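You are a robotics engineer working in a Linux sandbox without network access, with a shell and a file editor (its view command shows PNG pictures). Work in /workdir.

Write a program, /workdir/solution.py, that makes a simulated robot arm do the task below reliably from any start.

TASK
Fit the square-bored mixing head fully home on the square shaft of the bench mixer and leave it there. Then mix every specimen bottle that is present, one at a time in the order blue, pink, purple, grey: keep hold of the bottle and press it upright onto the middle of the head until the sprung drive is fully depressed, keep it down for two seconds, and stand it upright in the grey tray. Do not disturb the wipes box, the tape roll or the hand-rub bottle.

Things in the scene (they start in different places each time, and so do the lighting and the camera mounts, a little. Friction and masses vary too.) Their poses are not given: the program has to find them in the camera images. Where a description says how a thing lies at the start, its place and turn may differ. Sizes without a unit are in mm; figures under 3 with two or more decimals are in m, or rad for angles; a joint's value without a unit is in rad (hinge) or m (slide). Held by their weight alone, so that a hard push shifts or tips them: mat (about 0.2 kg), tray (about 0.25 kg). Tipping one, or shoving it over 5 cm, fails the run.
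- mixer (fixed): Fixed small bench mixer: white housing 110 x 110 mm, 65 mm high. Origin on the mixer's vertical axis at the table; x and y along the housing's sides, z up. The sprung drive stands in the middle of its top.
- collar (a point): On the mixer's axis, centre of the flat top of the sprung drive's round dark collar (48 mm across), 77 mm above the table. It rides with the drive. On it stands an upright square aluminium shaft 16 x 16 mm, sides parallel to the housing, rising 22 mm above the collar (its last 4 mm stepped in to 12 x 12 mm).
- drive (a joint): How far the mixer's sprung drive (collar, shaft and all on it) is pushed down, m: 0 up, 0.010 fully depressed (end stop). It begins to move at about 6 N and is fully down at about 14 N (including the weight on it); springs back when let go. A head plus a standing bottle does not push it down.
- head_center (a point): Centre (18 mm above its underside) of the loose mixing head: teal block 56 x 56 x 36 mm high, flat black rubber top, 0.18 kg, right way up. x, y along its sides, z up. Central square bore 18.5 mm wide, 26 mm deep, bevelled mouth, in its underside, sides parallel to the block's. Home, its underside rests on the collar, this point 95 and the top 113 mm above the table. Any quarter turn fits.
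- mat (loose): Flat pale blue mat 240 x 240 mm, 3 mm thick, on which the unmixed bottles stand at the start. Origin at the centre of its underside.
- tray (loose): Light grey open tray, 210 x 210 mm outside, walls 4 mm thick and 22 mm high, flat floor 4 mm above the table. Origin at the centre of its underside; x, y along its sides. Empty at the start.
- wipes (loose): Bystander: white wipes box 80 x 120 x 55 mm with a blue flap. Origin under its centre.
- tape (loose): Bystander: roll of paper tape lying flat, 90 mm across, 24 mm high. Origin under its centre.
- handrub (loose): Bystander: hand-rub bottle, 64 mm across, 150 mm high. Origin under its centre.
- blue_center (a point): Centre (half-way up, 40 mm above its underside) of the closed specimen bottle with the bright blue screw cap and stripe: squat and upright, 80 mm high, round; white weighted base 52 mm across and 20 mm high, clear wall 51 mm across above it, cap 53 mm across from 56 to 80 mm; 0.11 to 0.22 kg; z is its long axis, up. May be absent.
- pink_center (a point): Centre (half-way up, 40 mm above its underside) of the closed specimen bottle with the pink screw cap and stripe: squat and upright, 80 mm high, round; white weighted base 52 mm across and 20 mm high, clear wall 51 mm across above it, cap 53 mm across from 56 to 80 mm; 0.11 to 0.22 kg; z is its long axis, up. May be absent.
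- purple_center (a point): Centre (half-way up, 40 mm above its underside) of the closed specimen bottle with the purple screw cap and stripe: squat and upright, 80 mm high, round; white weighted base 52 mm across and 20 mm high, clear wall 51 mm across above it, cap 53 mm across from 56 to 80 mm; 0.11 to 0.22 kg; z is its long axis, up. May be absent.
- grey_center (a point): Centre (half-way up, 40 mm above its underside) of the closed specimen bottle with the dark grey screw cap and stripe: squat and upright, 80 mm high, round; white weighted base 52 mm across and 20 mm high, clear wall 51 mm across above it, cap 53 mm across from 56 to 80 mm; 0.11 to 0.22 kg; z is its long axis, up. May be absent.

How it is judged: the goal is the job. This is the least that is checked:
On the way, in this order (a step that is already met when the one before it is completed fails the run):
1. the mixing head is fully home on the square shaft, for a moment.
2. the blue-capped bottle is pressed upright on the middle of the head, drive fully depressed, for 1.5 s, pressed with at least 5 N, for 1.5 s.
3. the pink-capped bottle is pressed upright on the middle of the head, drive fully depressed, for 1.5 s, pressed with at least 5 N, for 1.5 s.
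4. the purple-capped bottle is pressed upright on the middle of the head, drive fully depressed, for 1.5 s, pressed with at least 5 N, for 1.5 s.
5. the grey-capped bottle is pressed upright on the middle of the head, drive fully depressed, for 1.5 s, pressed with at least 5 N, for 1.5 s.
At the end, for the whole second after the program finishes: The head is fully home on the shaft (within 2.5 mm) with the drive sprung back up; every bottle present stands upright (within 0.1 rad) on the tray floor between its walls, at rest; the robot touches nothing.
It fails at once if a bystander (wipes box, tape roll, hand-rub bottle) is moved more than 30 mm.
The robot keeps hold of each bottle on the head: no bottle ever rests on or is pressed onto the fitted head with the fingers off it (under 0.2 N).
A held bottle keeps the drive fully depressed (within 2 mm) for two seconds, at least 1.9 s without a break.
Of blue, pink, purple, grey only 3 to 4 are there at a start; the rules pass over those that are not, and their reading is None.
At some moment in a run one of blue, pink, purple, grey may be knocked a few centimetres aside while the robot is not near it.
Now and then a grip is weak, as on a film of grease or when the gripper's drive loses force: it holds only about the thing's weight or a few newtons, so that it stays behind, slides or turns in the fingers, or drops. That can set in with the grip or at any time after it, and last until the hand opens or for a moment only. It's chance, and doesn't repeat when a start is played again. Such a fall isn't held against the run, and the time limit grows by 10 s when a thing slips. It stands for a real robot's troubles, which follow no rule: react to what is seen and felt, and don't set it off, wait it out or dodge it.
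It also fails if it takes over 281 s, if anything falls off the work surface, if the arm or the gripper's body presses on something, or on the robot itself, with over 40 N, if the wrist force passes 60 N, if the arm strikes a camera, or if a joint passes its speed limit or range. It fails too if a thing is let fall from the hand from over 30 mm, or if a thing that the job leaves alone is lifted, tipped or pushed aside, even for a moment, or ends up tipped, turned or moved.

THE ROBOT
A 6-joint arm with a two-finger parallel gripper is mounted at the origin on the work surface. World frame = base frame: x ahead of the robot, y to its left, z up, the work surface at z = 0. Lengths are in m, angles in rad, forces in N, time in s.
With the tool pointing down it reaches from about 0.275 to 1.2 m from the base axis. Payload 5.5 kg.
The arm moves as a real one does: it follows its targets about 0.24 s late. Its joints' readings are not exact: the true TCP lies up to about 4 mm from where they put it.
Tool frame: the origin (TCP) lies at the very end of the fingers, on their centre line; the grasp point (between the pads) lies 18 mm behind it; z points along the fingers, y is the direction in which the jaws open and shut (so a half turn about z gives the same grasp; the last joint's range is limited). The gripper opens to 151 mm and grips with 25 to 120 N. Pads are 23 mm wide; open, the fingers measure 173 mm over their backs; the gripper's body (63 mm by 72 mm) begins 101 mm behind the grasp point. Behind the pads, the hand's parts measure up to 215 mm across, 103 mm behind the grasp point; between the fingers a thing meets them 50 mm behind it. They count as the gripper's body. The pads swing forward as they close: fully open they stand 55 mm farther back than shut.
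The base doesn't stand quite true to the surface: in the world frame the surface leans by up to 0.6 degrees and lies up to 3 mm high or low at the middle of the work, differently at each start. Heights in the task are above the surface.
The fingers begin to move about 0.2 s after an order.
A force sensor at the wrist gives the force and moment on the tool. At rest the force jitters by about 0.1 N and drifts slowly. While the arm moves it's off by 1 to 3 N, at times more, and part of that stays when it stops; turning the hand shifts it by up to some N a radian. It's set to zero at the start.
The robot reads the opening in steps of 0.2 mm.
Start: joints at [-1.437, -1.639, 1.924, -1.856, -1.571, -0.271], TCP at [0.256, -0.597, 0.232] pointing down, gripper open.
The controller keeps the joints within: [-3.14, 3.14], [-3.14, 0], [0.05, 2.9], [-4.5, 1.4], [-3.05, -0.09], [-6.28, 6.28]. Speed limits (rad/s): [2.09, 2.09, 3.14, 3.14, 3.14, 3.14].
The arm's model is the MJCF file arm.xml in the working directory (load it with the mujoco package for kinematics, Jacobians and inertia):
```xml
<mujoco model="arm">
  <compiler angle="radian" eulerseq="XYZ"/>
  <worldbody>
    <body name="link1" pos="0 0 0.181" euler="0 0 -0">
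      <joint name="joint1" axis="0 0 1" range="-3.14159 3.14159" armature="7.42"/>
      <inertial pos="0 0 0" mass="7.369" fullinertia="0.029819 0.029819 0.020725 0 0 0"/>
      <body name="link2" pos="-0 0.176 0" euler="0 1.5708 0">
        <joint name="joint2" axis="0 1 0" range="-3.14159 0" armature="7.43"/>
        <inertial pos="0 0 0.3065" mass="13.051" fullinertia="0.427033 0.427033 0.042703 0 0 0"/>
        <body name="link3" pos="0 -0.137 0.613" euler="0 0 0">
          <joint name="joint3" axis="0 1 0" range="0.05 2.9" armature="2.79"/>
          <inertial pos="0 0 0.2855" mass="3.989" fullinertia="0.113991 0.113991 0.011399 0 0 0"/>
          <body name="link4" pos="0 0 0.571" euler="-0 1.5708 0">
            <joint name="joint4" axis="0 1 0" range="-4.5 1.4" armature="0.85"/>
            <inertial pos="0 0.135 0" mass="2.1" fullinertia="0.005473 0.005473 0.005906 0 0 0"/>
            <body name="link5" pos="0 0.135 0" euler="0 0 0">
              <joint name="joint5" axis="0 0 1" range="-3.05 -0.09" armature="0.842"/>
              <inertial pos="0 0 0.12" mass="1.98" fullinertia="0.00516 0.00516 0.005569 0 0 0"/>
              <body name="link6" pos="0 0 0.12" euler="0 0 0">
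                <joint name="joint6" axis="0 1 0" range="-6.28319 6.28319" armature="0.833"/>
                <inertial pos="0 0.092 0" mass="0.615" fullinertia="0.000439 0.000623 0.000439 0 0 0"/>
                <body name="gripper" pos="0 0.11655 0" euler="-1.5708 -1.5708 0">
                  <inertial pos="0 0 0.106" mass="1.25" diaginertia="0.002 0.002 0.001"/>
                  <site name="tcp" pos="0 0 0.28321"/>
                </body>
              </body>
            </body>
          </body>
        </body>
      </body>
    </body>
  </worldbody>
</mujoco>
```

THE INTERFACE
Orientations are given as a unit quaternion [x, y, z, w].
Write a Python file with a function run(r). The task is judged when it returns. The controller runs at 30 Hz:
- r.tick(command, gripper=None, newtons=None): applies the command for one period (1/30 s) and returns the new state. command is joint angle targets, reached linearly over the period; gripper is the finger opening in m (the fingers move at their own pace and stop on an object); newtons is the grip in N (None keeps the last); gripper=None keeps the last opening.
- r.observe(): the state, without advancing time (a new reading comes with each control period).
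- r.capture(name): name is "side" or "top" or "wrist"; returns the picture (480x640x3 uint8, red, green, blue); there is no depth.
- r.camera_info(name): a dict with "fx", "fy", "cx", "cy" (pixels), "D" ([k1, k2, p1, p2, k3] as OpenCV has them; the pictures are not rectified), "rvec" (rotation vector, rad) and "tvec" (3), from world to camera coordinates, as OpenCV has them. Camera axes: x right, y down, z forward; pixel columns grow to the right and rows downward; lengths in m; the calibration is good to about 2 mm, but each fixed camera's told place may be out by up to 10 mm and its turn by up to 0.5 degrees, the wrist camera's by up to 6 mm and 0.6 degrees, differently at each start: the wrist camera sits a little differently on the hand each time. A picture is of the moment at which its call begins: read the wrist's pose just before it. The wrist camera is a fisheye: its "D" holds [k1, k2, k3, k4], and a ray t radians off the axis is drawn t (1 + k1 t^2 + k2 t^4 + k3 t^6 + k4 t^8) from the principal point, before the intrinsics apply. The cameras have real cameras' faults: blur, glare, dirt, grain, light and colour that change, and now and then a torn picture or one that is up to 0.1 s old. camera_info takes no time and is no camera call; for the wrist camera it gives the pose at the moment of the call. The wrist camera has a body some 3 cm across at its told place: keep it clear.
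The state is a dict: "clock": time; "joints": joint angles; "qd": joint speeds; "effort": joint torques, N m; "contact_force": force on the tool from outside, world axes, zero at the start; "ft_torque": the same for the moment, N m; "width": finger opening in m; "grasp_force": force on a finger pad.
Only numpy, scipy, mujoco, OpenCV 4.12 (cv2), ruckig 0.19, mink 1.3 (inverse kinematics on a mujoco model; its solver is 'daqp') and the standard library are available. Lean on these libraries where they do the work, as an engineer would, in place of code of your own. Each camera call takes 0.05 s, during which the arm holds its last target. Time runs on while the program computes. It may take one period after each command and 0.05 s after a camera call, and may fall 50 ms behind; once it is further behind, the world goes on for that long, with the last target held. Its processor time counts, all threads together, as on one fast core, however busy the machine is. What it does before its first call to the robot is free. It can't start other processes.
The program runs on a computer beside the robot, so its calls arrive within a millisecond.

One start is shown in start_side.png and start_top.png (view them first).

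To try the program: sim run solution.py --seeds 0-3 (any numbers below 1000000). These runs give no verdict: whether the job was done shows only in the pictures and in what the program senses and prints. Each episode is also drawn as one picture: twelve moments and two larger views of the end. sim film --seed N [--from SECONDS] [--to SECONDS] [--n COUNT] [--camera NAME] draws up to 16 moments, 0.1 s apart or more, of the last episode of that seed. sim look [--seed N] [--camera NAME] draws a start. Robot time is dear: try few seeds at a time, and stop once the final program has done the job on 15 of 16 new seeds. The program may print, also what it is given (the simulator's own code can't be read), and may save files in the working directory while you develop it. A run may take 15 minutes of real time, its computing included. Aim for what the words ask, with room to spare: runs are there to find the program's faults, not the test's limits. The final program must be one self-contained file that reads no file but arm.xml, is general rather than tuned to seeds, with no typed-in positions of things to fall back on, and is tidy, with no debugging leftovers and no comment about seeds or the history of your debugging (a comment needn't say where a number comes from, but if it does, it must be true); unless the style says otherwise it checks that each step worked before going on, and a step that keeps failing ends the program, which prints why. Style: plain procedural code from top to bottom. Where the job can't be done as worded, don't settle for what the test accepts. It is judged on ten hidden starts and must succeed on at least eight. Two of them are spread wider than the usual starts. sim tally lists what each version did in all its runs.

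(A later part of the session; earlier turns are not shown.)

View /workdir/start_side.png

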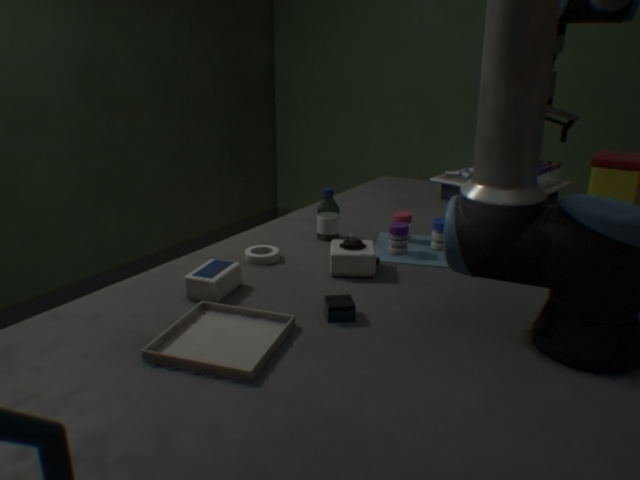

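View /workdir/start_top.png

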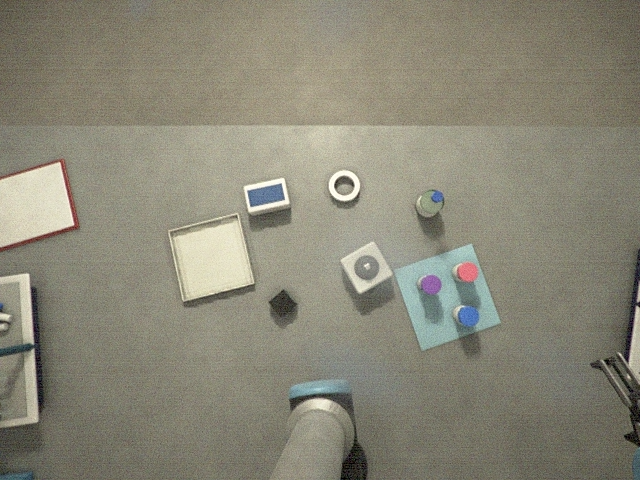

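```bash
cd /workdir; ls -la data; python - <<'E'
import pickletools,glob,numpy as np,cv2
for j,f in enumerate(sorted(glob.glob('data/p2*'))):
    ims=[]
    try:
        for op,a,pos in pickletools.genops(open(f,'rb')):
            if isinstance(a,(bytes,bytearray)) and len(a)==921600: ims.append(np.frombuffer(a,np.uint8).reshape(480,640,3))
    except Exception as e: pass
    ims=ims[::3]; print(len(ims))
    t=[cv2.resize(i[100:340,200:420,::-1],None,fx=1.5,fy=1.5,interpolation=cv2.INTER_CUBIC) for i in ims[4:]]
    t+=[t[0]*0]*(-len(t)%6)
    cv2.imwrite(f'w{j}.png',np.vstack([np.hstack(t[i:i+6]) for i in range(0,len(t),6)]))
E
```

View /workdir/w0.png

View /workdir/pics/film_7_3.png

```text
total 235848
drwxr-xr-x 2 agent agent     4096 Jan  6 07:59 .
drwxr-xr-x 5 agent agent     4096 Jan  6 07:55 ..
-rw-r--r-- 1 agent agent 29005454 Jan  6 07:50 p1_1799221846108.pkl
-rw-r--r-- 1 agent agent 28998938 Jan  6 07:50 p1_1799221850129.pkl
-rw-r--r-- 1 agent agent 28988621 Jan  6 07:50 p1_1799221851070.pkl
-rw-r--r-- 1 agent agent 67108864 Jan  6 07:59 p2_1799222344406.pkl
-rw-r--r-- 1 agent agent 67108864 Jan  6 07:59 p2_1799222354598.pkl
-rw-r--r-- 1 agent agent 10139506 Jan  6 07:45 start_1799221539971.pkl
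-rw-r--r-- 1 agent agent 10139506 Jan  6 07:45 start_1799221540389.pkl
24
24
```

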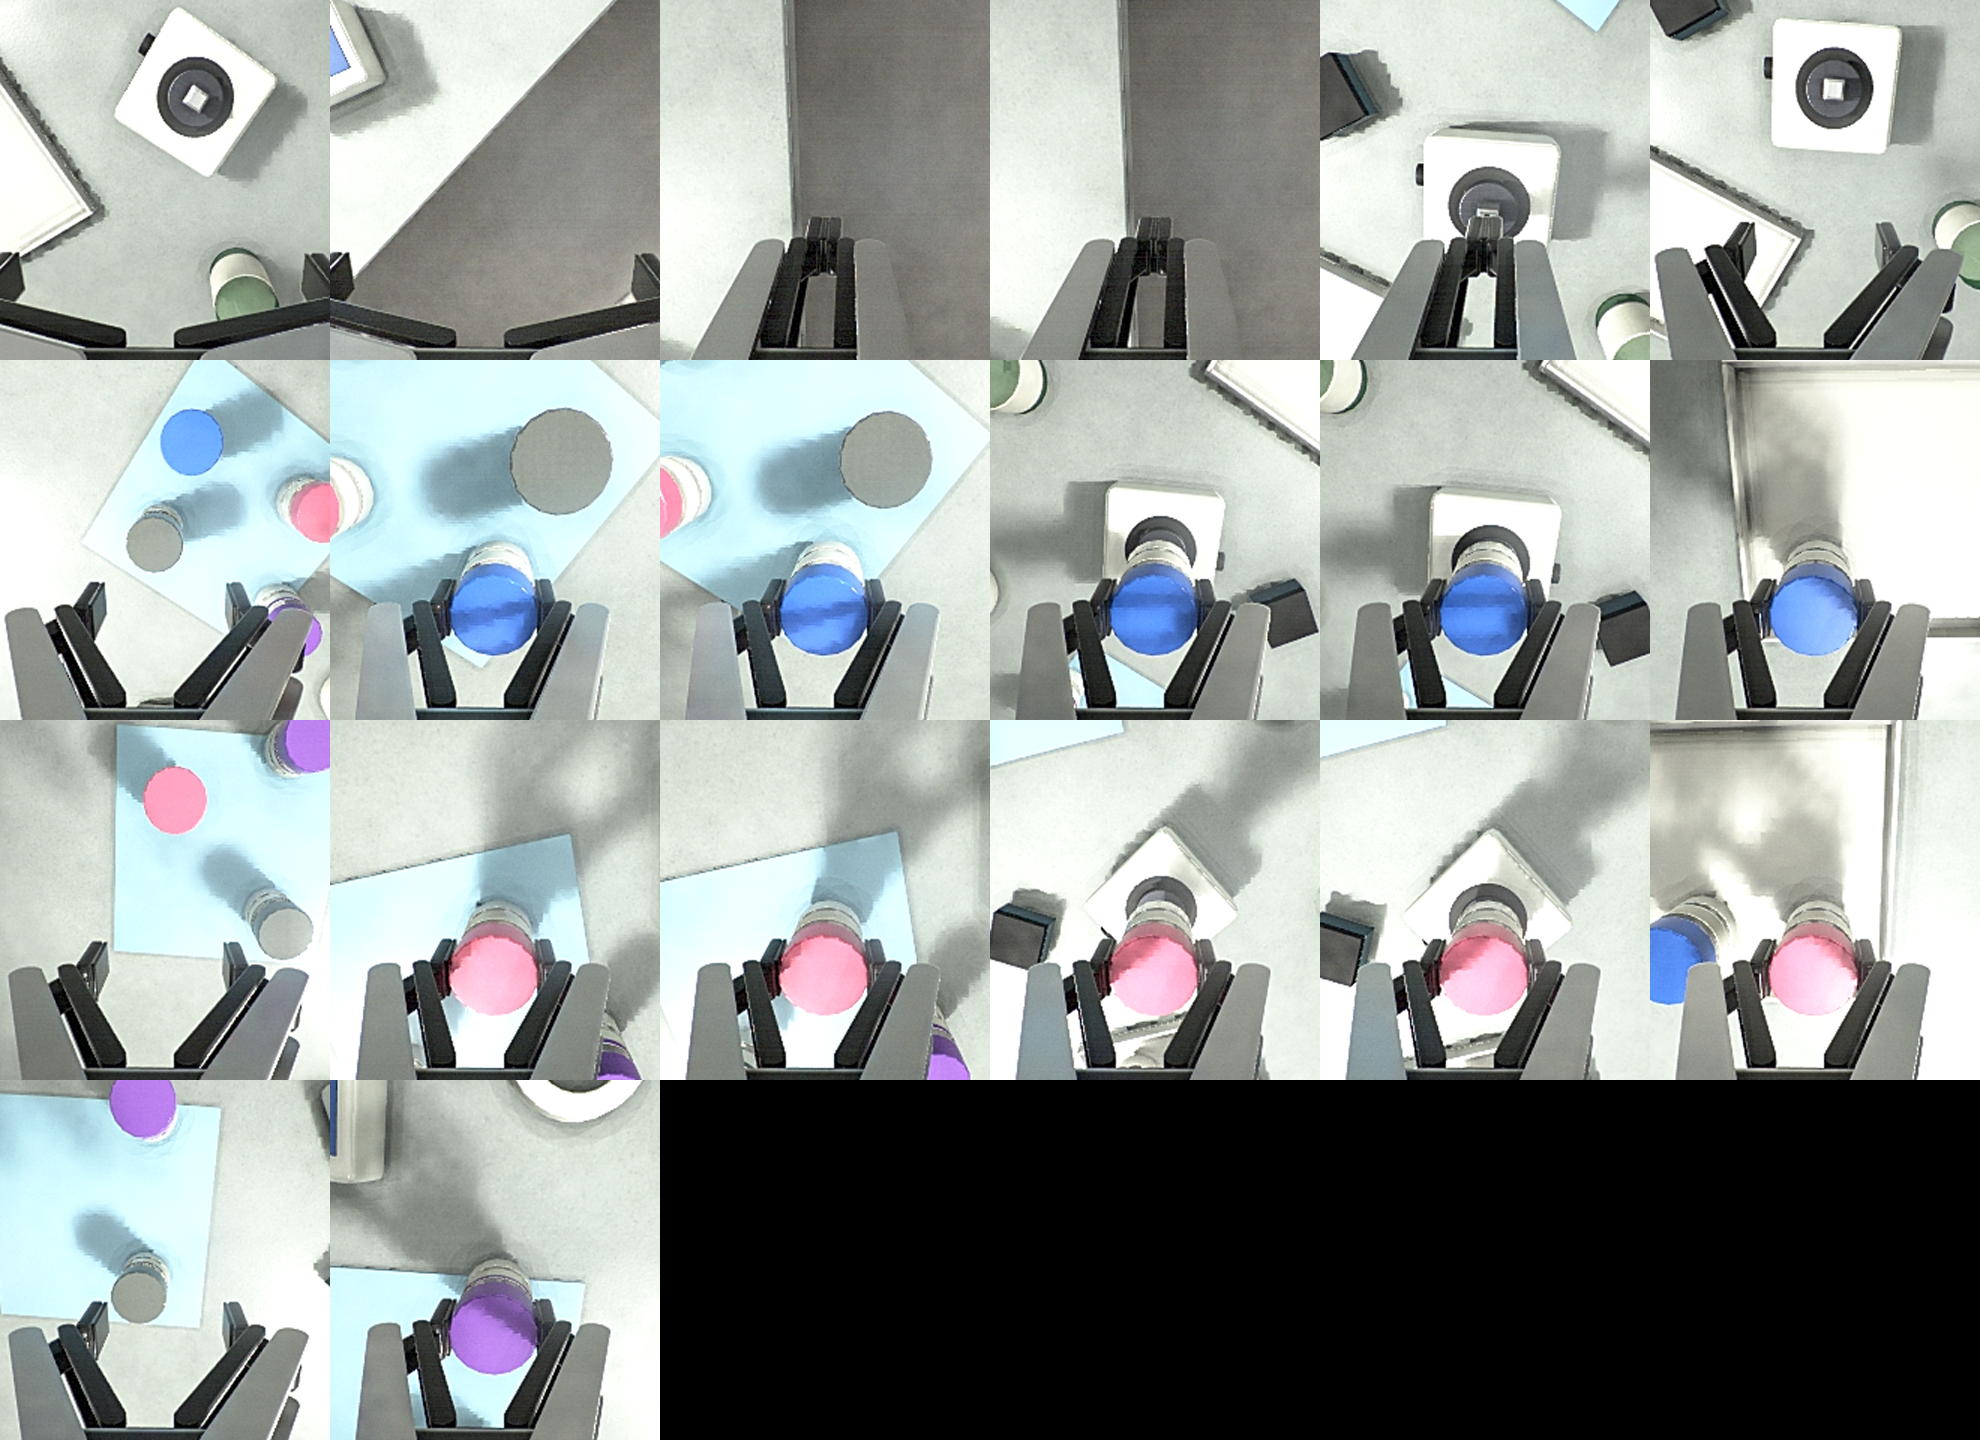

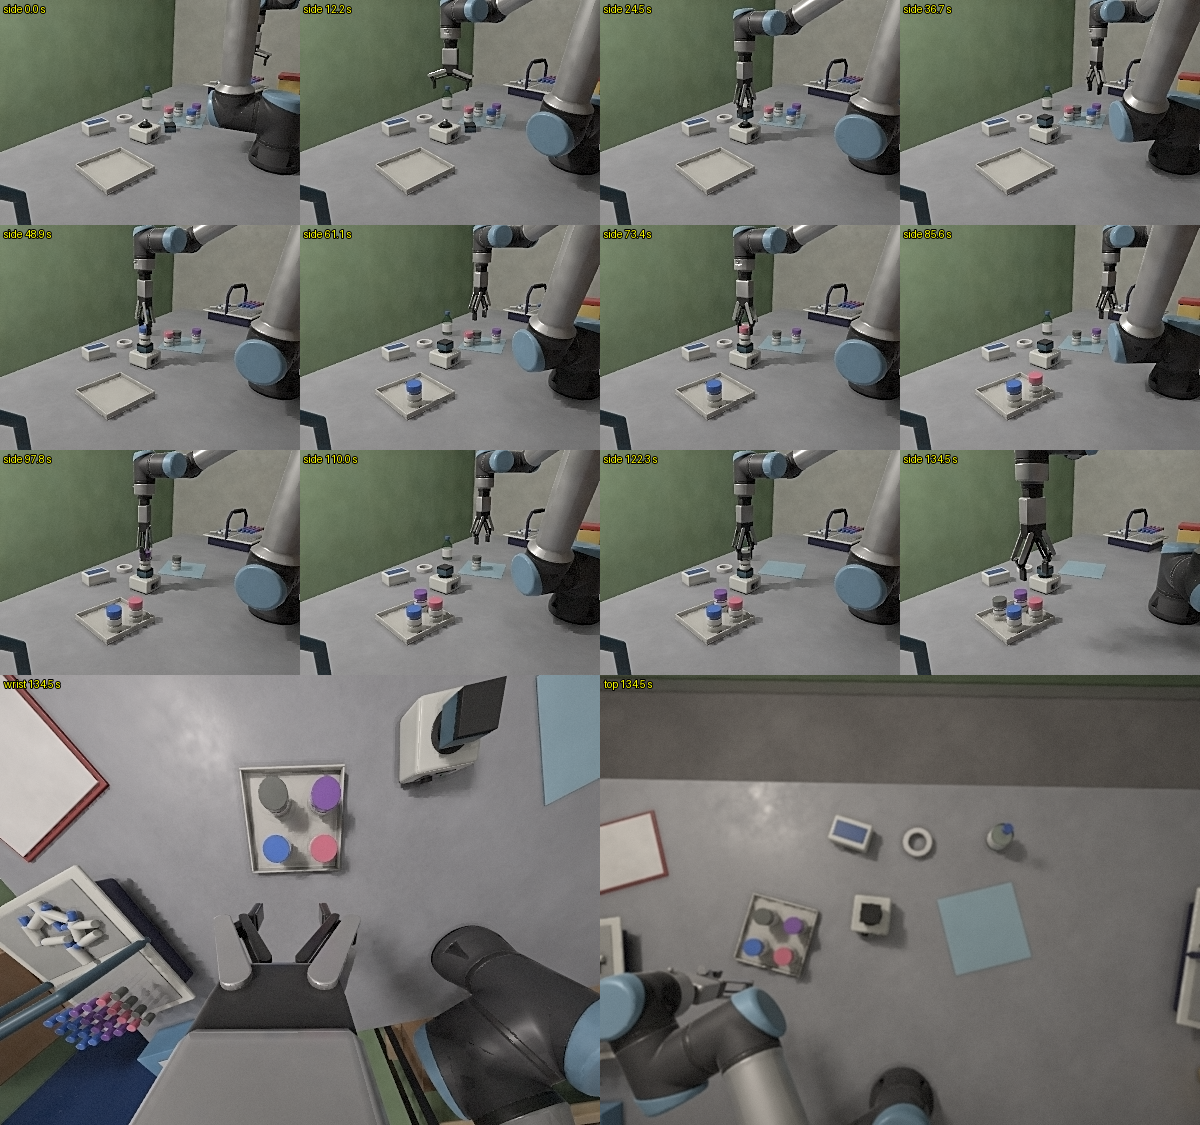

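```bash
cd /workdir; rm data/p2*; cat >> src/a_head.py <<'E'

LEAD = 3                  # periods by which joint targets run ahead of the path
FINGER_LINK = 0.080       # the pads swing on links of about this length
GRIP, FIRM_GRIP = 60, 120
HEAD_GRIP_HEIGHT = 0.011  # fingertips above the underside of the held thing
BOTTLE_GRIP_HEIGHT = 0.041
LOOK_HEIGHT = 0.165       # TCP height at which the open hand clears everything on the bench
SEARCH_HEIGHT = 0.240     # ... and also a bottle standing on the head
CARRY_SPEED = 0.25
PRESS_FORCE, PRESS_TIME = 22, 2.4
ATTEMPTS = 4
E
python - <<'E'
s=open('src/b_vision.py').read()
a=s.index('def standing_caps'); s=s[:a]+'''def standing_caps(view, centre, half, base, others):
    """Place of each colour's cap, for bottles that stand upright at the height base."""
    step, z = 0.002, base + BOTTLE_HEIGHT
    plan, grid = plan_view(view, centre, half, z, step)
    contrast = np.sort(np.linalg.norm(disc_contrasts(plan, CAP_RADIUS / step, 1.2), axis=-1), axis=0)
    spread = np.sqrt(np.maximum(cv2.blur(plan ** 2, (15, 15)) - cv2.blur(plan, (15, 15)) ** 2, 0).sum(-1))
    score = contrast[:6].mean(0) - 2 * spread
    for place, radius in others:
        score[distance(grid, place) < radius] = -np.inf
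    caps = []
    for cell in peaks(score, grid, 10, 0.04):
        shape, quality = fit_outline(view, [*grid[cell], 0, CAP_RADIUS], z, False, 0)
        colour = cap_colour(np.median(plan_view(view, shape[:2], 0.014, z, step)[0].reshape(-1, 3), axis=0))
        if colour and quality > 0.6 and 0.9 < shape[3] / CAP_RADIUS < 1.07:
            caps.append((quality, colour, shape[:2]))
    return {colour: place for _, colour, place in sorted(caps, key=lambda cap: cap[0])}
'''
s=s.replace('''    if math.hypot(red, blue) < 0.16:
        return "grey"
''','''    if math.hypot(red, blue) < 0.16:
        return "grey" if colour.mean() < 0.25 else None
''')
s=s.replace("scores.append((np.min(sides, 0) + np.mean(sides, 0)) / 2)","scores.append(np.tensordot([0.5, 0.3, 0.1, 0.1], np.sort(sides, 0), 1))")
a=s.index('def head_candidates'); b=s.index('def survey')
s=s[:a]+'''def head_candidates(view, centre, half, z, step, others, count):
    """Rough [x, y, yaw] of the darkest head-sized squares that are clear of the other things."""
    plan, grid = plan_view(view, centre, half, z, step)
    score, yaw = square_scores(-plan.mean(-1), HEAD_SIDE / step, 2, 9)
    for place, radius in others:
        score[distance(grid, place) < radius] = -np.inf
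    return [np.append(grid[cell], yaw[cell]) for cell in peaks(score, grid, count)]


'''+s[b:]
a=s.index('    scene["head guesses"]'); b=s.index('def cap_colour')
s=s[:a]+'''    others = fixtures(scene) + [(scene["mat"], 0.14)]
    scene["head guesses"] = head_candidates(view, centre, half, HEAD_HEIGHT, step, others, 3)
    return scene


def fixtures(scene):
    """(place, radius) of the things that are not to be taken for the head or a bottle."""
    radii = {"mixer": 0.065, "tape": 0.055, "wipes": 0.055, "handrub": 0.045}
    return [(scene[name], radius) for name, radius in radii.items()]


'''+s[b:]
s=s.replace("find_mixer_cell","rough_mixer")
s=s.replace('''    housing, yaw = square_scores(light, HOUSING_SIDE / step, 2)
    ring = -disc_contrasts(light, RING_RADIUS / step, 2).max(0)
    cell = peaks(np.minimum(housing, ring), grid)[0]
''','''    housing, yaw = square_scores(light, HOUSING_SIDE / step, 2)
    ring = -disc_contrasts(light, RING_RADIUS / step, 2).max(0)
    cell = peaks(np.minimum(housing, ring), grid)[0]
''')
open('src/b_vision.py','w').write(s)

s=open('src/c_motion.py').read()
s=s.replace("LEAD=3; FINGER_LINK=.08; LOG=[]\n","").replace("""    LOG.append((arm["pose"], tcp(arm), arm["state"]))\n""","")
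s=s.replace('''def move(arm, xy=None, z=None, yaw=None, pitch=None, speed=0.45):
    start = arm["pose"].copy()
''','''def lost_hold(arm):
    """True once the fingers have closed past the thing they were holding."""
    return arm["held width"] is not None and arm["state"]["width"] < arm["held width"] - 0.005


def move(arm, xy=None, z=None, yaw=None, pitch=None, speed=0.45):
    """Straight move. Stops and returns False if the held thing is lost or the hand meets something."""
    start, force = arm["pose"].copy(), arm["state"]["contact_force"]
''')
s=s.replace('''        step(arm, start + done * (goal - start))
''','''        step(arm, start + done * (goal - start))
        against = -(arm["state"]["contact_force"] - force) @ (goal - start)[:3] / length
        pushing = -arm["state"]["contact_force"] @ (goal - start)[:3] / length
        if min(against, pushing) > 12:
            step(arm, arm["pose"])
            arm["pose"][:3] = tcp(arm)
            arm["joints"] = inverse(arm["joints"], arm["pose"])
            hold(arm, 0.3)
            return False
        if lost_hold(arm):
            hold(arm, 0.1)
            return False
    return True
''')
s+='''

def comply(arm, tare, sink):
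    """One period of sinking at a given speed while yielding to sideways forces. Returns the upward force."""
    force = arm["state"]["contact_force"] - tare
    sideways = force[:2] - np.clip(force[:2], -2.5, 2.5)
    step(arm, arm["pose"] + DT * np.array([*np.clip(0.0003 * sideways, -0.004, 0.004), -sink, 0, 0]))
    return arm["state"]["contact_force"][2] - tare[2]


def feel_down(arm, tare, force, floor, speed):
    """Sink until the tool is pushed back with force. False if floor is reached or the hold is lost first."""
    upward = arm["state"]["contact_force"][2] - tare[2]
    while upward < force:
        if arm["pose"][2] < floor or lost_hold(arm):
            hold(arm, DT)
            return False
        upward = comply(arm, tare, speed if upward < 2.5 else np.clip(0.0005 * (force - upward), 0.002, speed))
    return True


def bear_on(arm, tare, force, seconds):
    """Hold the upward force at a value for a while. Returns the least force felt."""
    forces = [arm["state"]["contact_force"][2] - tare[2]]
    for _ in range(round(seconds / DT)):
        forces.append(comply(arm, tare, np.clip(0.00012 * (force - forces[-1]), -0.003, 0.003)))
    return min(forces)


# ---------------------------------------------------------------- keeping clear

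def obstacle_points(scene, skip):
    """Points on the sides of everything that stands on the bench, but for the thing named skip."""
    solids = [([*scene["mixer"], HOUSING_SIDE / 2 + 0.005], True, HOUSING_TOP),
              ([*scene["mixer"], HEAD_SIDE / 2], True, HEAD_TOP),
              ([*scene["tray"], TRAY_SIDE / 2], True, TRAY_RIM),
              ([*scene["tape"], 0, 0.05], False, 0.024),
              ([*scene["wipes"], 0, 0.075], False, 0.055),
              ([*scene["handrub"], 0, HANDRUB_RADIUS + 0.01], False, HANDRUB_TOP)]
    solids += [([*place, 0, CAP_RADIUS], False, MAT_TOP + BOTTLE_HEIGHT)
               for colour, place in scene["bottles"].items() if colour != skip]
    return np.vstack([at_height(outline(np.array(shape), square, 48)[0], z)
                      for shape, square, top in solids for z in np.arange(top, 0, -0.02)])


def clearance(points, pose, width):
    """Least distance from the points to the hand: pads, finger links, body and camera as boxes."""
    local = (points - pose[:3]) @ orientation(*pose[3:])
    local[:, 1] = np.abs(local[:, 1])
    tip, half = -pad_setback(width), width / 2
    boxes = (((-0.012, half, tip - 0.05), (0.012, half + 0.012, tip)),
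             ((-0.02, 0, -0.13), (0.02, half + 0.032, tip - 0.05)),
             ((-0.04, 0, -0.3), (0.04, 0.045, -0.115)),
             ((0, 0, -0.245), (0.115, 0.035, -0.2)))
    return min(np.linalg.norm(local - np.clip(local, low, high), axis=1).min() for low, high in boxes)


def clearest_yaw(arm, points, xyz, width, yaws):
    """Of the given yaws, one that leaves the hand room at xyz and needs little turning."""
    def merit(yaw):
        room = clearance(points, np.array([*xyz, yaw, 0]), width)
        return min(room, 0.018) - 0.001 * abs(yaw - arm["pose"][3])
    return max((wrap(yaw, 2 * math.pi) for yaw in yaws), key=merit)


def carry_height(scene, start, end):
    """Height for the underside of a thing carried from start to end."""
    path = np.linspace(start[:2], end[:2], 30)
    passes_handrub = distance(path, scene["handrub"]).min() < 0.12
    return (HANDRUB_TOP if passes_handrub else HEAD_TOP) + 0.03
'''
open('src/c_motion.py','w').write(s)
E
cat > src/d_task.py <<'E'


# ---------------------------------------------------------------- looking with the wrist camera

def wrist_view(arm):
    hold(arm, 0.4)
    view = take_view(arm["r"], "wrist")
    view["position"] += orientation(*arm["pose"][3:])[:, :2] @ arm["camera error"]
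    return view


def camera_stand(arm, xy, back=0.0, yaw=None):
    """TCP place and yaw that put the camera straight over xy (or short of it by back), well within reach."""
    def place(angle):
        return xy[:2] - orientation(angle, 0)[:2, :2] @ (arm["camera offset"] + arm["camera error"] + [back, 0])
    wanted = wrap(arm["pose"][3] if yaw is None else yaw, 2 * math.pi)
    yaws = [wrap(wanted + turn, 2 * math.pi) for turn in np.arange(24) * math.pi / 12]
    yaw = min(yaws, key=lambda angle: abs(angle - wanted) + 100 * max(0.34 - np.linalg.norm(place(angle)), 0))
    return place(yaw), yaw


def rise(arm, z):
    if arm["pose"][2] < z:
        move(arm, z=z)


def look(arm, xy, z=LOOK_HEIGHT, back=0.0, yaw=None):
    place, yaw = camera_stand(arm, xy, back, yaw)
    rise(arm, min(z, LOOK_HEIGHT))
    if not move(arm, place, z, yaw):
        raise RuntimeError("the hand met something on its way")
    return wrist_view(arm)


def measure_mixer(arm, scene):
    """Find the mixer's axis and yaw. Seeing it from all round also gives the camera's mounting error."""
    rows, centres, yaws = [], [], []
    first = -1 if arm["pose"][3] < 0 else 1
    for attempt in range(ATTEMPTS):
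        for turn in first * (-1) ** attempt * (np.array([2.1, 0, -2.1]) + 0.3 * attempt):
            view = look(arm, scene["mixer"], yaw=turn)
            plan, grid = plan_view(view, scene["mixer"][:2], 0.09, HOUSING_TOP, 0.002)
            rough = grid[peaks(-disc_contrasts(plan.mean(-1), RING_RADIUS / 0.002, 2).max(0), grid)[0]]
            ring, quality = fit_outline(view, [*rough, 0, RING_RADIUS], HOUSING_TOP, False, -1)
            if quality < 0.7 or abs(ring[3] - RING_RADIUS) < 0 or abs(ring[3] - RING_RADIUS) > 0.003:
                continue
            rows.append(np.hstack([np.eye(2), -orientation(arm["pose"][3], 0)[:2, :2]]))
            centres.append(ring[:2])
            housing, quality = max((fit_outline(view, [*ring[:2], yaw, HOUSING_SIDE / 2], HOUSING_TOP, True, 1)
                                    for yaw in scene["mixer"][2] + np.arange(6) * QUARTER / 6), key=lambda fit: fit[1])
            if quality > 0.5:
                yaws.append(housing[2])
        if len(rows) >= 3 and yaws:
            solution = np.linalg.lstsq(np.vstack(rows), np.hstack(centres))[0]
            if np.abs(np.vstack(rows) @ solution - np.hstack(centres)).max() < 0.001:
                yaw = yaws[0] + np.median(wrap(np.array(yaws) - yaws[0], QUARTER))
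                scene["mixer"] = np.append(solution[:2], yaw)
                arm["camera error"] = arm["camera error"] + solution[2:]
                return
            rows, centres = [], []
    raise RuntimeError("the mixer could not be measured")


def see_head(view, near, base, others):
    """[x, y, yaw] of the head if it lies the right way up at the height base, close to near."""
    z = base + HEAD_HEIGHT
    for rough in head_candidates(view, near[:2], 0.07, z, 0.002, others, 2):
        shape, quality = fit_outline(view, [*rough, HEAD_SIDE / 2], z, True, -1)
        if quality > 0.7 and abs(2 * shape[3] / HEAD_SIDE - 1) < 0.05:
            return shape[:3]
    return None


def find_head(arm, scene):
    """The head's [x, y, yaw], seen from straight above, and the height it rests at."""
    for turn in (0, 2):
        for near in scene["head guesses"]:
            for _ in range(3):
                view = look(arm, near, yaw=arm["pose"][3] + turn)
                on_mixer = distance(near, scene["mixer"]) < 0.03
                for base in (COLLAR_TOP, SHAFT_TOP) if on_mixer else (0,):
                    head = see_head(view, near, base, [] if on_mixer else fixtures(scene))
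                    if head is not None:
                        break
                if head is None:
                    break
                if distance(head, view["position"]) < 0.02:
                    return head, base
                near = head
    raise RuntimeError("the head is not to be seen the right way up")


def note_bottles(scene, view, centre, half):
    seen = standing_caps(view, centre[:2], half, MAT_TOP, fixtures(scene))
    scene["bottles"].update(seen)
    return seen


def list_bottles(arm, scene):
    """Look over the mat; unless all four show, once more from another side."""
    for attempt in range(ATTEMPTS):
        view = look(arm, scene["mat"], SEARCH_HEIGHT, 0.05, arm["pose"][3] + (1.6 if attempt else 0))
        note_bottles(scene, view, scene["mat"], 0.2)
        if len(scene["bottles"]) >= (3 if attempt else 4):
            return
    raise RuntimeError("fewer than three bottles are to be seen")


def find_bottle(arm, scene, colour):
    """Place of an upright bottle, seen from nearly straight above, and the height it stands at."""
    near = scene["bottles"][colour]
    for attempt in range(ATTEMPTS):
        on_head = distance(near, scene["mixer"]) < 0.05
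        z = SEARCH_HEIGHT if on_head or attempt > 1 else LOOK_HEIGHT
        view = look(arm, near, z, yaw=arm["pose"][3] + (1.6 if attempt > 1 else 0))
        if on_head:
            seen = standing_caps(view, scene["mixer"][:2], 0.07, HEAD_TOP, [])
            if colour in seen:
                return seen[colour], HEAD_TOP
        seen = note_bottles(scene, view, near, 0.25 if attempt else 0.16)
        if colour in seen:
            near = seen[colour]
            if distance(near, view["position"]) < 0.03:
                return near, MAT_TOP
    return None


def bottle_front(arm, margin):
    """The part of the wrist picture that shows the held bottle's side, as vertical gradients."""
    view = wrist_view(arm)
    rotation = orientation(*arm["pose"][3:])
    bottom = BOTTLE_GRIP_HEIGHT - pad_setback(2 * CAP_RADIUS)
    ends = project(view, tcp(arm) + np.array([[CAP_RADIUS, 0, bottom - 0.012],
                                              [CAP_RADIUS, 0, bottom - 0.072]]) @ rotation.T)
    gradient = cv2.Sobel(cv2.GaussianBlur(view["image"], (0, 0), 0.7), -1, 0, 1)
    return cv2.getRectSubPix(gradient, (25, 17 + 2 * margin), tuple(ends.mean(0)))


def shift_in_hand(arm, reference):
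    """Pixels by which the held bottle has moved since reference; 3 are about 10 mm of sliding."""
    match = cv2.matchTemplate(bottle_front(arm, 10), reference, cv2.TM_CCOEFF_NORMED)[:, 0]
    fine = np.linspace(-10, 10, 201)
    shift = fine[np.argmax(CubicSpline(np.arange(-10, 11), match)(fine))]
    print("   shift", round(shift, 1), round(match.max(), 2))
    return abs(shift)


# ---------------------------------------------------------------- handling

def tcp_height(arm, base, grip_height):
    """TCP height at which the held thing's underside is at base."""
    return base + grip_height - pad_setback(arm["held width"])


def grasp(arm, points, xy, base, grip_height, size, yaws):
    """Come down round a thing of the given size and close on it. True if it is between the pads."""
    z = base + grip_height - pad_setback(size)
    yaw = clearest_yaw(arm, points, [*xy[:2], z], size + 0.02, yaws)
    roomy = clearance(points, np.array([*xy[:2], z, yaw, 0]), size + 0.02) > 0.005
    step(arm, arm["pose"], size + (0.02 if roomy else 0.009), GRIP)
    if not (move(arm, xy, yaw=yaw) and move(arm, z=z + 0.055) and move(arm, z=z, speed=0.08)):
        return False
    hold(arm, 0.1)
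    set_fingers(arm, 0, GRIP)
    arm["held width"] = arm["state"]["width"]
    return abs(arm["held width"] - size) < 0.005


def release(arm, size):
    """Open a little wider than the thing and leave straight up."""
    arm["held width"] = None
    set_fingers(arm, size + 0.014, GRIP)
    hold(arm, 0.1)
    rise(arm, max(LOOK_HEIGHT, min(arm["pose"][2] + 0.07, SEARCH_HEIGHT)))


def carry(arm, scene, xy, yaw, grip_height):
    """Lift the held thing clear of everything and take it over xy. False if it was lost."""
    z = tcp_height(arm, carry_height(scene, arm["pose"], xy), grip_height)
    return move(arm, z=max(z, arm["pose"][2]), speed=CARRY_SPEED) and move(arm, xy, yaw=yaw, speed=CARRY_SPEED)


def set_down(arm, base, grip_height, slack):
    """Lower the held thing onto the surface at base; it may hang up to slack lower than it was gripped."""
    z = tcp_height(arm, base, grip_height)
    if not move(arm, z=min(z + 0.012 + slack, arm["pose"][2]), speed=CARRY_SPEED):
        return False
    tare = hold(arm, 0.4)
    touched = feel_down(arm, tare, 3.5, z - 0.009, 0.012)
    bear_on(arm, tare, 3, 0.3 if touched else 0)
    return touched


def put_back(arm, scene, xy, base, yaw, grip_height):
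    """Return a thing that is badly held to where it was taken from."""
    if distance(arm["pose"], xy) < 0.005 or carry(arm, scene, xy, yaw, grip_height):
        set_down(arm, base, grip_height, 0.035)


# ---------------------------------------------------------------- the job

def seat_head(arm):
    """Push the held head down the shaft to the drive's end stop: 'home', 'stuck' or 'slipped'."""
    home = tcp_height(arm, COLLAR_TOP, HEAD_GRIP_HEIGHT)
    tare = hold(arm, 0.4)
    if not feel_down(arm, tare, PRESS_FORCE - 4, home - DRIVE_TRAVEL - 0.009, 0.018):
        return "slipped"
    bear_on(arm, tare, PRESS_FORCE, 0.4)
    depth = home - DRIVE_TRAVEL - tcp(arm)[2]
    print("   depth", round(depth, 4))
    move(arm, z=arm["pose"][2] + DRIVE_TRAVEL, speed=0.04)
    return "home" if depth > -0.008 else "stuck"


def head_is_on(arm, scene):
    """True if the head is seen centred on the mixer, square to it and at the height of home."""
    for turn in (0, 1.6):
        view = look(arm, scene["mixer"], yaw=arm["pose"][3] + turn)
        shape, quality = fit_outline(view, [*scene["mixer"], HEAD_SIDE / 2], HEAD_TOP, True, -1)
        print("   head on", shape.round(4), quality, scene["mixer"].round(4))
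        if (quality > 0.5 and distance(shape, scene["mixer"]) < 0.004
                and abs(shape[2] - scene["mixer"][2]) < 0.2 and abs(2 * shape[3] / HEAD_SIDE - 1) < 0.045):
            return True
    return False


def fit_head(arm, scene):
    for _ in range(ATTEMPTS):
        head, base = find_head(arm, scene)
        points = obstacle_points(scene, None)
        outcome = "missed"
        if grasp(arm, points, head, base, HEAD_GRIP_HEIGHT, HEAD_SIDE, head[2] + QUARTER * np.arange(4)):
            grasp_yaw = arm["pose"][3]
            above = [*scene["mixer"][:2], COLLAR_TOP]
            yaw = clearest_yaw(arm, points[distance(points, above) > 0.08], above, HEAD_SIDE + 0.02,
                               scene["mixer"][2] + QUARTER * np.arange(4))
            outcome = "dropped"
            if carry(arm, scene, scene["mixer"], yaw, HEAD_GRIP_HEIGHT):
                move(arm, z=tcp_height(arm, SHAFT_TOP + 0.025, HEAD_GRIP_HEIGHT))
                outcome = seat_head(arm)
            if outcome == "stuck" and base == 0:
                put_back(arm, scene, head, base, grasp_yaw, HEAD_GRIP_HEIGHT)
        scene["head guesses"] = [arm["pose"][:2].copy(), head, scene["mixer"]]
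        release(arm, HEAD_SIDE)
        if outcome == "home" and head_is_on(arm, scene):
            return
        print(f"head: not fitted ({outcome})")
    raise RuntimeError("the head could not be fitted")


def press_bottle(arm):
    """Press the held bottle on the head and keep the drive at its end stop. True if that was felt throughout."""
    touch = tcp_height(arm, HEAD_TOP, BOTTLE_GRIP_HEIGHT)
    if not move(arm, z=touch + 0.016, speed=CARRY_SPEED):
        return False
    tare = hold(arm, 0.3)
    floor = touch - DRIVE_TRAVEL - 0.009
    for _ in range(ATTEMPTS):
        if not feel_down(arm, tare, PRESS_FORCE - 3, floor, 0.018):
            if lost_hold(arm) or floor < touch - 0.04:
                return False
            print("the bottle slides in the fingers: gripping harder")
            step(arm, arm["pose"], 0, FIRM_GRIP)
            floor = touch - DRIVE_TRAVEL - BOTTLE_GRIP_HEIGHT + 0.004
            continue
        least = bear_on(arm, tare, PRESS_FORCE, PRESS_TIME)
        print("   press", round(least, 1), round(touch - tcp(arm)[2], 4), (arm["state"]["contact_force"] - tare).round(1))
        if least > PRESS_FORCE - 6:
            return True
    return False


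def lift_off_head(arm):
    """Take the bottle off the head, making sure that it comes along. Returns how far it may have slid."""
    pressed = arm["pose"][2]
    for attempt in range(3):
        reference = bottle_front(arm, 0)
        if not move(arm, z=pressed + DRIVE_TRAVEL + 0.014, speed=0.06) or shift_in_hand(arm, reference) < 3:
            return
        print("the bottle stays behind on the head: " + ("gripping afresh" if attempt else "gripping harder"))
        move(arm, z=pressed + DRIVE_TRAVEL, speed=0.04)
        if attempt:
            set_fingers(arm, 2 * CAP_RADIUS + 0.008)
        set_fingers(arm, 0, FIRM_GRIP)


def inspect_tray(scene, view):
    """Update the tray's pose and the bottles in it; returns those that stand inside its walls."""
    plan, grid = plan_view(view, scene["tray"][:2], 0.18, TRAY_RIM / 2, 0.003)
    rough = best_square(plan.mean(-1), grid, TRAY_SIDE - 0.012, 0.012, distance(grid, scene["tray"]) < 0.04)
    shape, quality = fit_outline(view, [*rough, TRAY_SIDE / 2 - 0.002], TRAY_RIM, True, 0)
    print("   tray", scene["tray"].round(4), shape.round(4), quality)
    if quality > 0.55 and abs(2 * shape[3] - TRAY_SIDE) < 0.012:
        scene["tray"] = shape[:3]
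    axes = heading(scene["tray"][2] + np.array([0, QUARTER]))
    return [colour for colour, place in note_bottles(scene, view, scene["tray"], 0.15).items()
            if np.abs(axes @ (place - scene["tray"][:2])).max() < TRAY_SIDE / 2 - CAP_RADIUS + 0.003]


def free_slot(scene, colour):
    """A place in the tray towards a corner and well away from the other bottles."""
    span = np.linspace(-0.05, 0.05, 9)
    offsets = np.stack(np.meshgrid(span, span), -1).reshape(-1, 2)
    places = scene["tray"][:2] + offsets @ heading(scene["tray"][2] + np.array([0, QUARTER]))
    room = np.min([np.full(len(places), 0.09)]
                  + [distance(places, other) for name, other in scene["bottles"].items() if name != colour], axis=0)
    return places[np.argmax(room + 0.1 * np.linalg.norm(offsets, axis=1) + 0.001 * distance(places, scene["mixer"]))]


def stand_in_tray(arm, scene, colour):
    """Carry the held bottle to the tray and set it down at a place that is seen to be free."""
    reference = bottle_front(arm, 0)
    if not carry(arm, scene, *camera_stand(arm, scene["tray"], 0.03), BOTTLE_GRIP_HEIGHT):
        return
    inspect_tray(scene, wrist_view(arm))
    slot = free_slot(scene, colour)
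    yaw = clearest_yaw(arm, obstacle_points(scene, colour), [*slot, BOTTLE_GRIP_HEIGHT], 2 * CAP_RADIUS + 0.02,
                       np.arange(24) * math.pi / 12)
    if carry(arm, scene, slot, yaw, BOTTLE_GRIP_HEIGHT):
        set_down(arm, TRAY_FLOOR, BOTTLE_GRIP_HEIGHT, 0.035 if shift_in_hand(arm, reference) > 1.5 else 0)


def handle_bottle(arm, scene, colour, place, base):
    """One try at taking a bottle, mixing it unless that is done, and standing it in the tray."""
    if not grasp(arm, obstacle_points(scene, colour), place, base, BOTTLE_GRIP_HEIGHT, 2 * CAP_RADIUS,
                 np.arange(36) * math.pi / 18):
        return "missed"
    grasp_yaw = arm["pose"][3]
    reference = bottle_front(arm, 0)
    move(arm, z=arm["pose"][2] + 0.015)
    if shift_in_hand(arm, reference) > 1.5:
        set_down(arm, base, BOTTLE_GRIP_HEIGHT, 0.035)
        return "slipped on lifting"
    if colour not in scene["mixed"]:
        above = [*scene["mixer"][:2], HEAD_TOP]
        points = obstacle_points(scene, colour)
        yaw = clearest_yaw(arm, points[distance(points, above) > 0.08], above, 2 * CAP_RADIUS,
                           grasp_yaw + np.arange(8) * math.pi / 4)
        if not carry(arm, scene, scene["mixer"], yaw, BOTTLE_GRIP_HEIGHT):
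            return "dropped"
        if shift_in_hand(arm, reference) > 1.5:
            put_back(arm, scene, place, base, grasp_yaw, BOTTLE_GRIP_HEIGHT)
            return "slipped on the way"
        mixed = press_bottle(arm)
        lift_off_head(arm)
        if not mixed:
            put_back(arm, scene, place, base, grasp_yaw, BOTTLE_GRIP_HEIGHT)
            return "not pressed"
        scene["mixed"].append(colour)
    stand_in_tray(arm, scene, colour)
    return "dropped" if lost_hold(arm) else "placed"


def finish_bottle(arm, scene, colour):
    """See to it that a bottle is mixed and stands in the tray."""
    for attempt in range(ATTEMPTS):
        found = find_bottle(arm, scene, colour)
        if found is None:
            if attempt == 0 and len(scene["bottles"]) == 4 and colour not in scene["mixed"]:
                del scene["bottles"][colour]
                print(f"{colour}: not there on a close look")
                return
            raise RuntimeError(f"the {colour} bottle is not to be seen upright")
        outcome = handle_bottle(arm, scene, colour, *found)
        scene["bottles"][colour] = arm["pose"][:2].copy()
        release(arm, 2 * CAP_RADIUS)
        if outcome == "placed" and colour in standing_in_tray(arm, scene, [colour]):
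            print(f"{colour}: mixed and standing in the tray at {arm['state']['clock']:.0f} s")
            return
        print(f"{colour}: not done yet ({outcome})")
    raise RuntimeError(f"the {colour} bottle could not be mixed and stood in the tray")


def standing_in_tray(arm, scene, expected):
    """The bottles seen upright in the tray; looks from a second side if an expected one does not show."""
    seen = set()
    for turn in (0, 1.6):
        seen.update(inspect_tray(scene, look(arm, scene["tray"], 0.2, 0.03, arm["pose"][3] + turn)))
        if seen.issuperset(expected):
            break
    return seen


def run(r):
    state = r.observe()
    position, rotation = forward(state["joints"])
    camera = r.camera_info("wrist")
    camera_position = -cv2.Rodrigues(np.array(camera["rvec"], float))[0].T @ np.array(camera["tvec"])
    arm = {"r": r, "state": state, "joints": np.array(state["joints"]), "held width": None,
           "pose": np.array([*position, math.atan2(rotation[1, 0], rotation[0, 0]), 0]),
           "camera offset": (rotation.T @ (camera_position - position))[:2], "camera error": np.zeros(2)}
    try:
        scene = survey(take_view(r, "top", 7))
        scene.update(bottles={}, mixed=[])
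        list_bottles(arm, scene)
        measure_mixer(arm, scene)
        fit_head(arm, scene)
        print(f"head: home at {arm['state']['clock']:.0f} s")
        for colour in ORDER:
            if colour in scene["bottles"]:
                finish_bottle(arm, scene, colour)
        standing = standing_in_tray(arm, scene, scene["mixed"])
        for colour in scene["mixed"]:
            if colour not in standing:
                finish_bottle(arm, scene, colour)
        print("done:", ", ".join(scene["mixed"]))
    except RuntimeError as reason:
        print("stopped:", reason)
    hold(arm, 0.3)
E
sed -i 's/^from scipy.optimize/from scipy.interpolate import CubicSpline\nfrom scipy.optimize/; s/0.110, 0.065, 0.033/0.110, 0.065, 0.034/' src/a_head.py
sed -i 's/ or abs(ring\[3\] - RING_RADIUS) < 0 or / or /' src/d_task.py
cat > dev_tail.py <<'E'


# ---- development recorder (not part of the solution)
import pickle, time, sys, traceback
np.set_printoptions(suppress=True, precision=4, linewidth=200)
_run, _step, _take = run, step, take_view
REC = dict(log=[], views=[])
HOOK = [None]
def step(arm, pose, gripper=None, newtons=None):
    if HOOK[0]: gripper, newtons = HOOK[0](arm, gripper, newtons)
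    _step(arm, pose, gripper, newtons); s = arm["state"]
    REC['log'].append([s['clock'], *arm['pose'], *tcp(arm), *s['contact_force'], s['width'], s['grasp_force']])
def take_view(r, camera, frames=3):
    info = r.camera_info(camera); ims = [r.capture(camera) for _ in range(frames)]; it = iter(ims)
    class F:
        def camera_info(s, n): return info
        def capture(s, n): return next(it)
    f = sys._getframe(1); tag = []
    while f and len(tag) < 4: tag.append(f.f_code.co_name); f = f.f_back
    REC['views'].append(('<'.join(tag), r.observe()['clock'], camera, info, ims))
    return _take(F(), camera, frames)
def run(r):
    try: _run(r)
    except Exception: print(traceback.format_exc())
    REC['views'] = [(*v[:4], cv2.imencode('.jpg', np.sort(v[4], 0)[len(v[4]) // 2], [1, 97])[1]) for v in REC['views']]
    REC['log'] = np.array(REC['log']); name = 'data/r_%d.pkl' % (time.time() * 1000 % 1e8)
    pickle.dump(REC, open(name, 'wb')); print(name)
E
cat > mk.sh <<'E'
cat src/[a-e]_*.py > solution.py; cat solution.py dev_tail.py > dev.py
E
sh mk.sh; python t2.py; sim run dev.py --seeds 11,22
```

View /workdir/m1.png

```text
seed 11: ran (159.07 s, 5.72 s of it while the program computed)
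  peaks (forces smoothed over 0.04 s; joint_speed as a share of its limit): {'wrist_N': 28.75, 'joint_speed': 0.61}
  printed:
       depth -0.0014
       head on [ 0.5714 -0.1221  0.2106  0.0274] 0.875 [ 0.5721 -0.1226  0.2062]
    head: home at 30 s
       shift 0.0 0.99
       shift -0.9 0.68
       press 19.5 0.0046 [-2.7  2.6 21.5]
       shift 0.0 0.97
       tray [ 0.452 -0.364  1.309] [ 0.4543 -0.3616  1.3189  0.1017] 0.984375
       shift 0.1 0.83
       tray [ 0.4543 -0.3616  1.3189] [ 0.4587 -0.3596  1.3247  0.0986] 0.734375
    blue: mixed and standing in the tray at 59 s
       shift 0.0 0.96
       shift 0.4 0.52
       press 19.7 0.0095 [-2.8  2.7 21.4]
       shift 0.1 0.92
       tray [ 0.4543 -0.3616  1.3189] [ 0.4545 -0.362   1.3216  0.1018] 0.96875
       shift 0.1 0.67
       tray [ 0.4545 -0.362   1.3216] [ 0.4548 -0.362   1.321   0.1019] 0.9375
    pink: mixed and standing in the tray at 90 s
       shift 0.0 0.99
       shift 0.0 0.73
       press 19.2 0.0099 [-2.9  2.7 21.3]
       shift 0.1 0.96
       tray [ 0.4548 -0.362   1.321 ] [ 0.4544 -0.362   1.3231  0.1018] 0.96875
       shift 0.0 0.74
       tray [ 0.4544 -0.362   1.3231] [ 0.4578 -0.3598  1.3242  0.0992] 0.890625
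    purple: mixed and standing in the tray at 120 s
       shift 0.0 0.98
       shift 0.0 0.58
       press 19.4 0.0087 [-2.7  2.4 21.4]
       shift 0.0 0.93
       tray [ 0.4578 -0.3598  1.3242] [ 0.4587 -0.3596  1.3253  0.0985] 0.796875
       shift 0.0 0.73
       tray [ 0.4578 -0.3598  1.3242] [ 0.4539 -0.3973  1.3173  0.1051] 0.390625
       tray [ 0.4578 -0.3598  1.3242] [ 0.4591 -0.3617  1.3233  0.1018] 0.703125
    grey: mixed and standing in the tray at 155 s
       tray [ 0.4591 -0.3617  1.3233] [ 0.4576 -0.3585  1.3227  0.0994] 0.703125
    done: blue, pink, purple, grey
    data/r_22932597.pkl
seed 22: ran (178.87 s, 6.18 s of it while the program computed)
  peaks (forces smoothed over 0.04 s; joint_speed as a share of its limit): {'wrist_N': 21.23, 'joint_speed': 0.66}
  printed:
       depth 0.0003
       head on [ 0.6696  0.0491 -0.0121  0.0276] 0.96875 [ 0.6694  0.0491 -0.0158]
    head: home at 32 s
       shift -0.1 0.97
       shift -0.1 0.85
       press 19.1 0.0121 [-3.   1.3 21.3]
       shift -0.1 0.96
       tray [0.484  0.272  0.2618] [0.4829 0.2757 0.2476 0.1041] 0.859375
       shift 0.0 0.53
       tray [0.4829 0.2757 0.2476] [0.4931 0.2762 0.2435 0.1021] 0.984375
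    blue: mixed and standing in the tray at 63 s
       shift -0.1 0.97
       shift 0.0 0.83
       press 19.5 0.0116 [-2.9  1.3 21.1]
       shift -0.1 0.95
       tray [0.4931 0.2762 0.2435] [0.4946 0.2787 0.2437 0.1041] 0.953125
       shift 0.0 0.52
       tray [0.4946 0.2787 0.2437] [0.4933 0.2762 0.2429 0.1022] 0.953125
    pink: mixed and standing in the tray at 94 s
       shift 0.0 0.97
       shift 0.0 0.81
       press 19.2 0.0116 [-3.1  1.4 21.1]
       shift -0.1 0.96
       tray [0.4933 0.2762 0.2429] [0.484  0.276  0.2445 0.1041] 0.890625
       shift 0.1 0.45
       tray [0.484  0.276  0.2445] [0.4931 0.2762 0.2425 0.1022] 0.921875
       tray [0.4931 0.2762 0.2425] [0.4947 0.2787 0.2429 0.1042] 1.0
    purple: mixed and standing in the tray at 129 s
       shift -4.3 0.85
    grey: not done yet (slipped on lifting)
       shift 0.0 0.99
       shift 0.0 0.85
       press 19.2 0.0124 [-2.9  0.3 21.2]
       shift -0.2 0.96
       tray [0.4947 0.2787 0.2429] [0.4947 0.2788 0.2426 0.1041] 0.96875
       shift 0.0 0.77
       tray [0.4947 0.2788 0.2426] [0.4892 0.2752 0.244  0.1019] 0.734375
    grey: mixed and standing in the tray at 175 s
       tray [0.4892 0.2752 0.244 ] [0.4889 0.2751 0.2446 0.1019] 0.84375
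    done: blue, pink, purple, grey
    data/r_23008879.pkl
seed 11 drawn, picture: /workdir/pics/film_9_11.png
seed 22 drawn, picture: /workdir/pics/film_9_22.png
2 run
```

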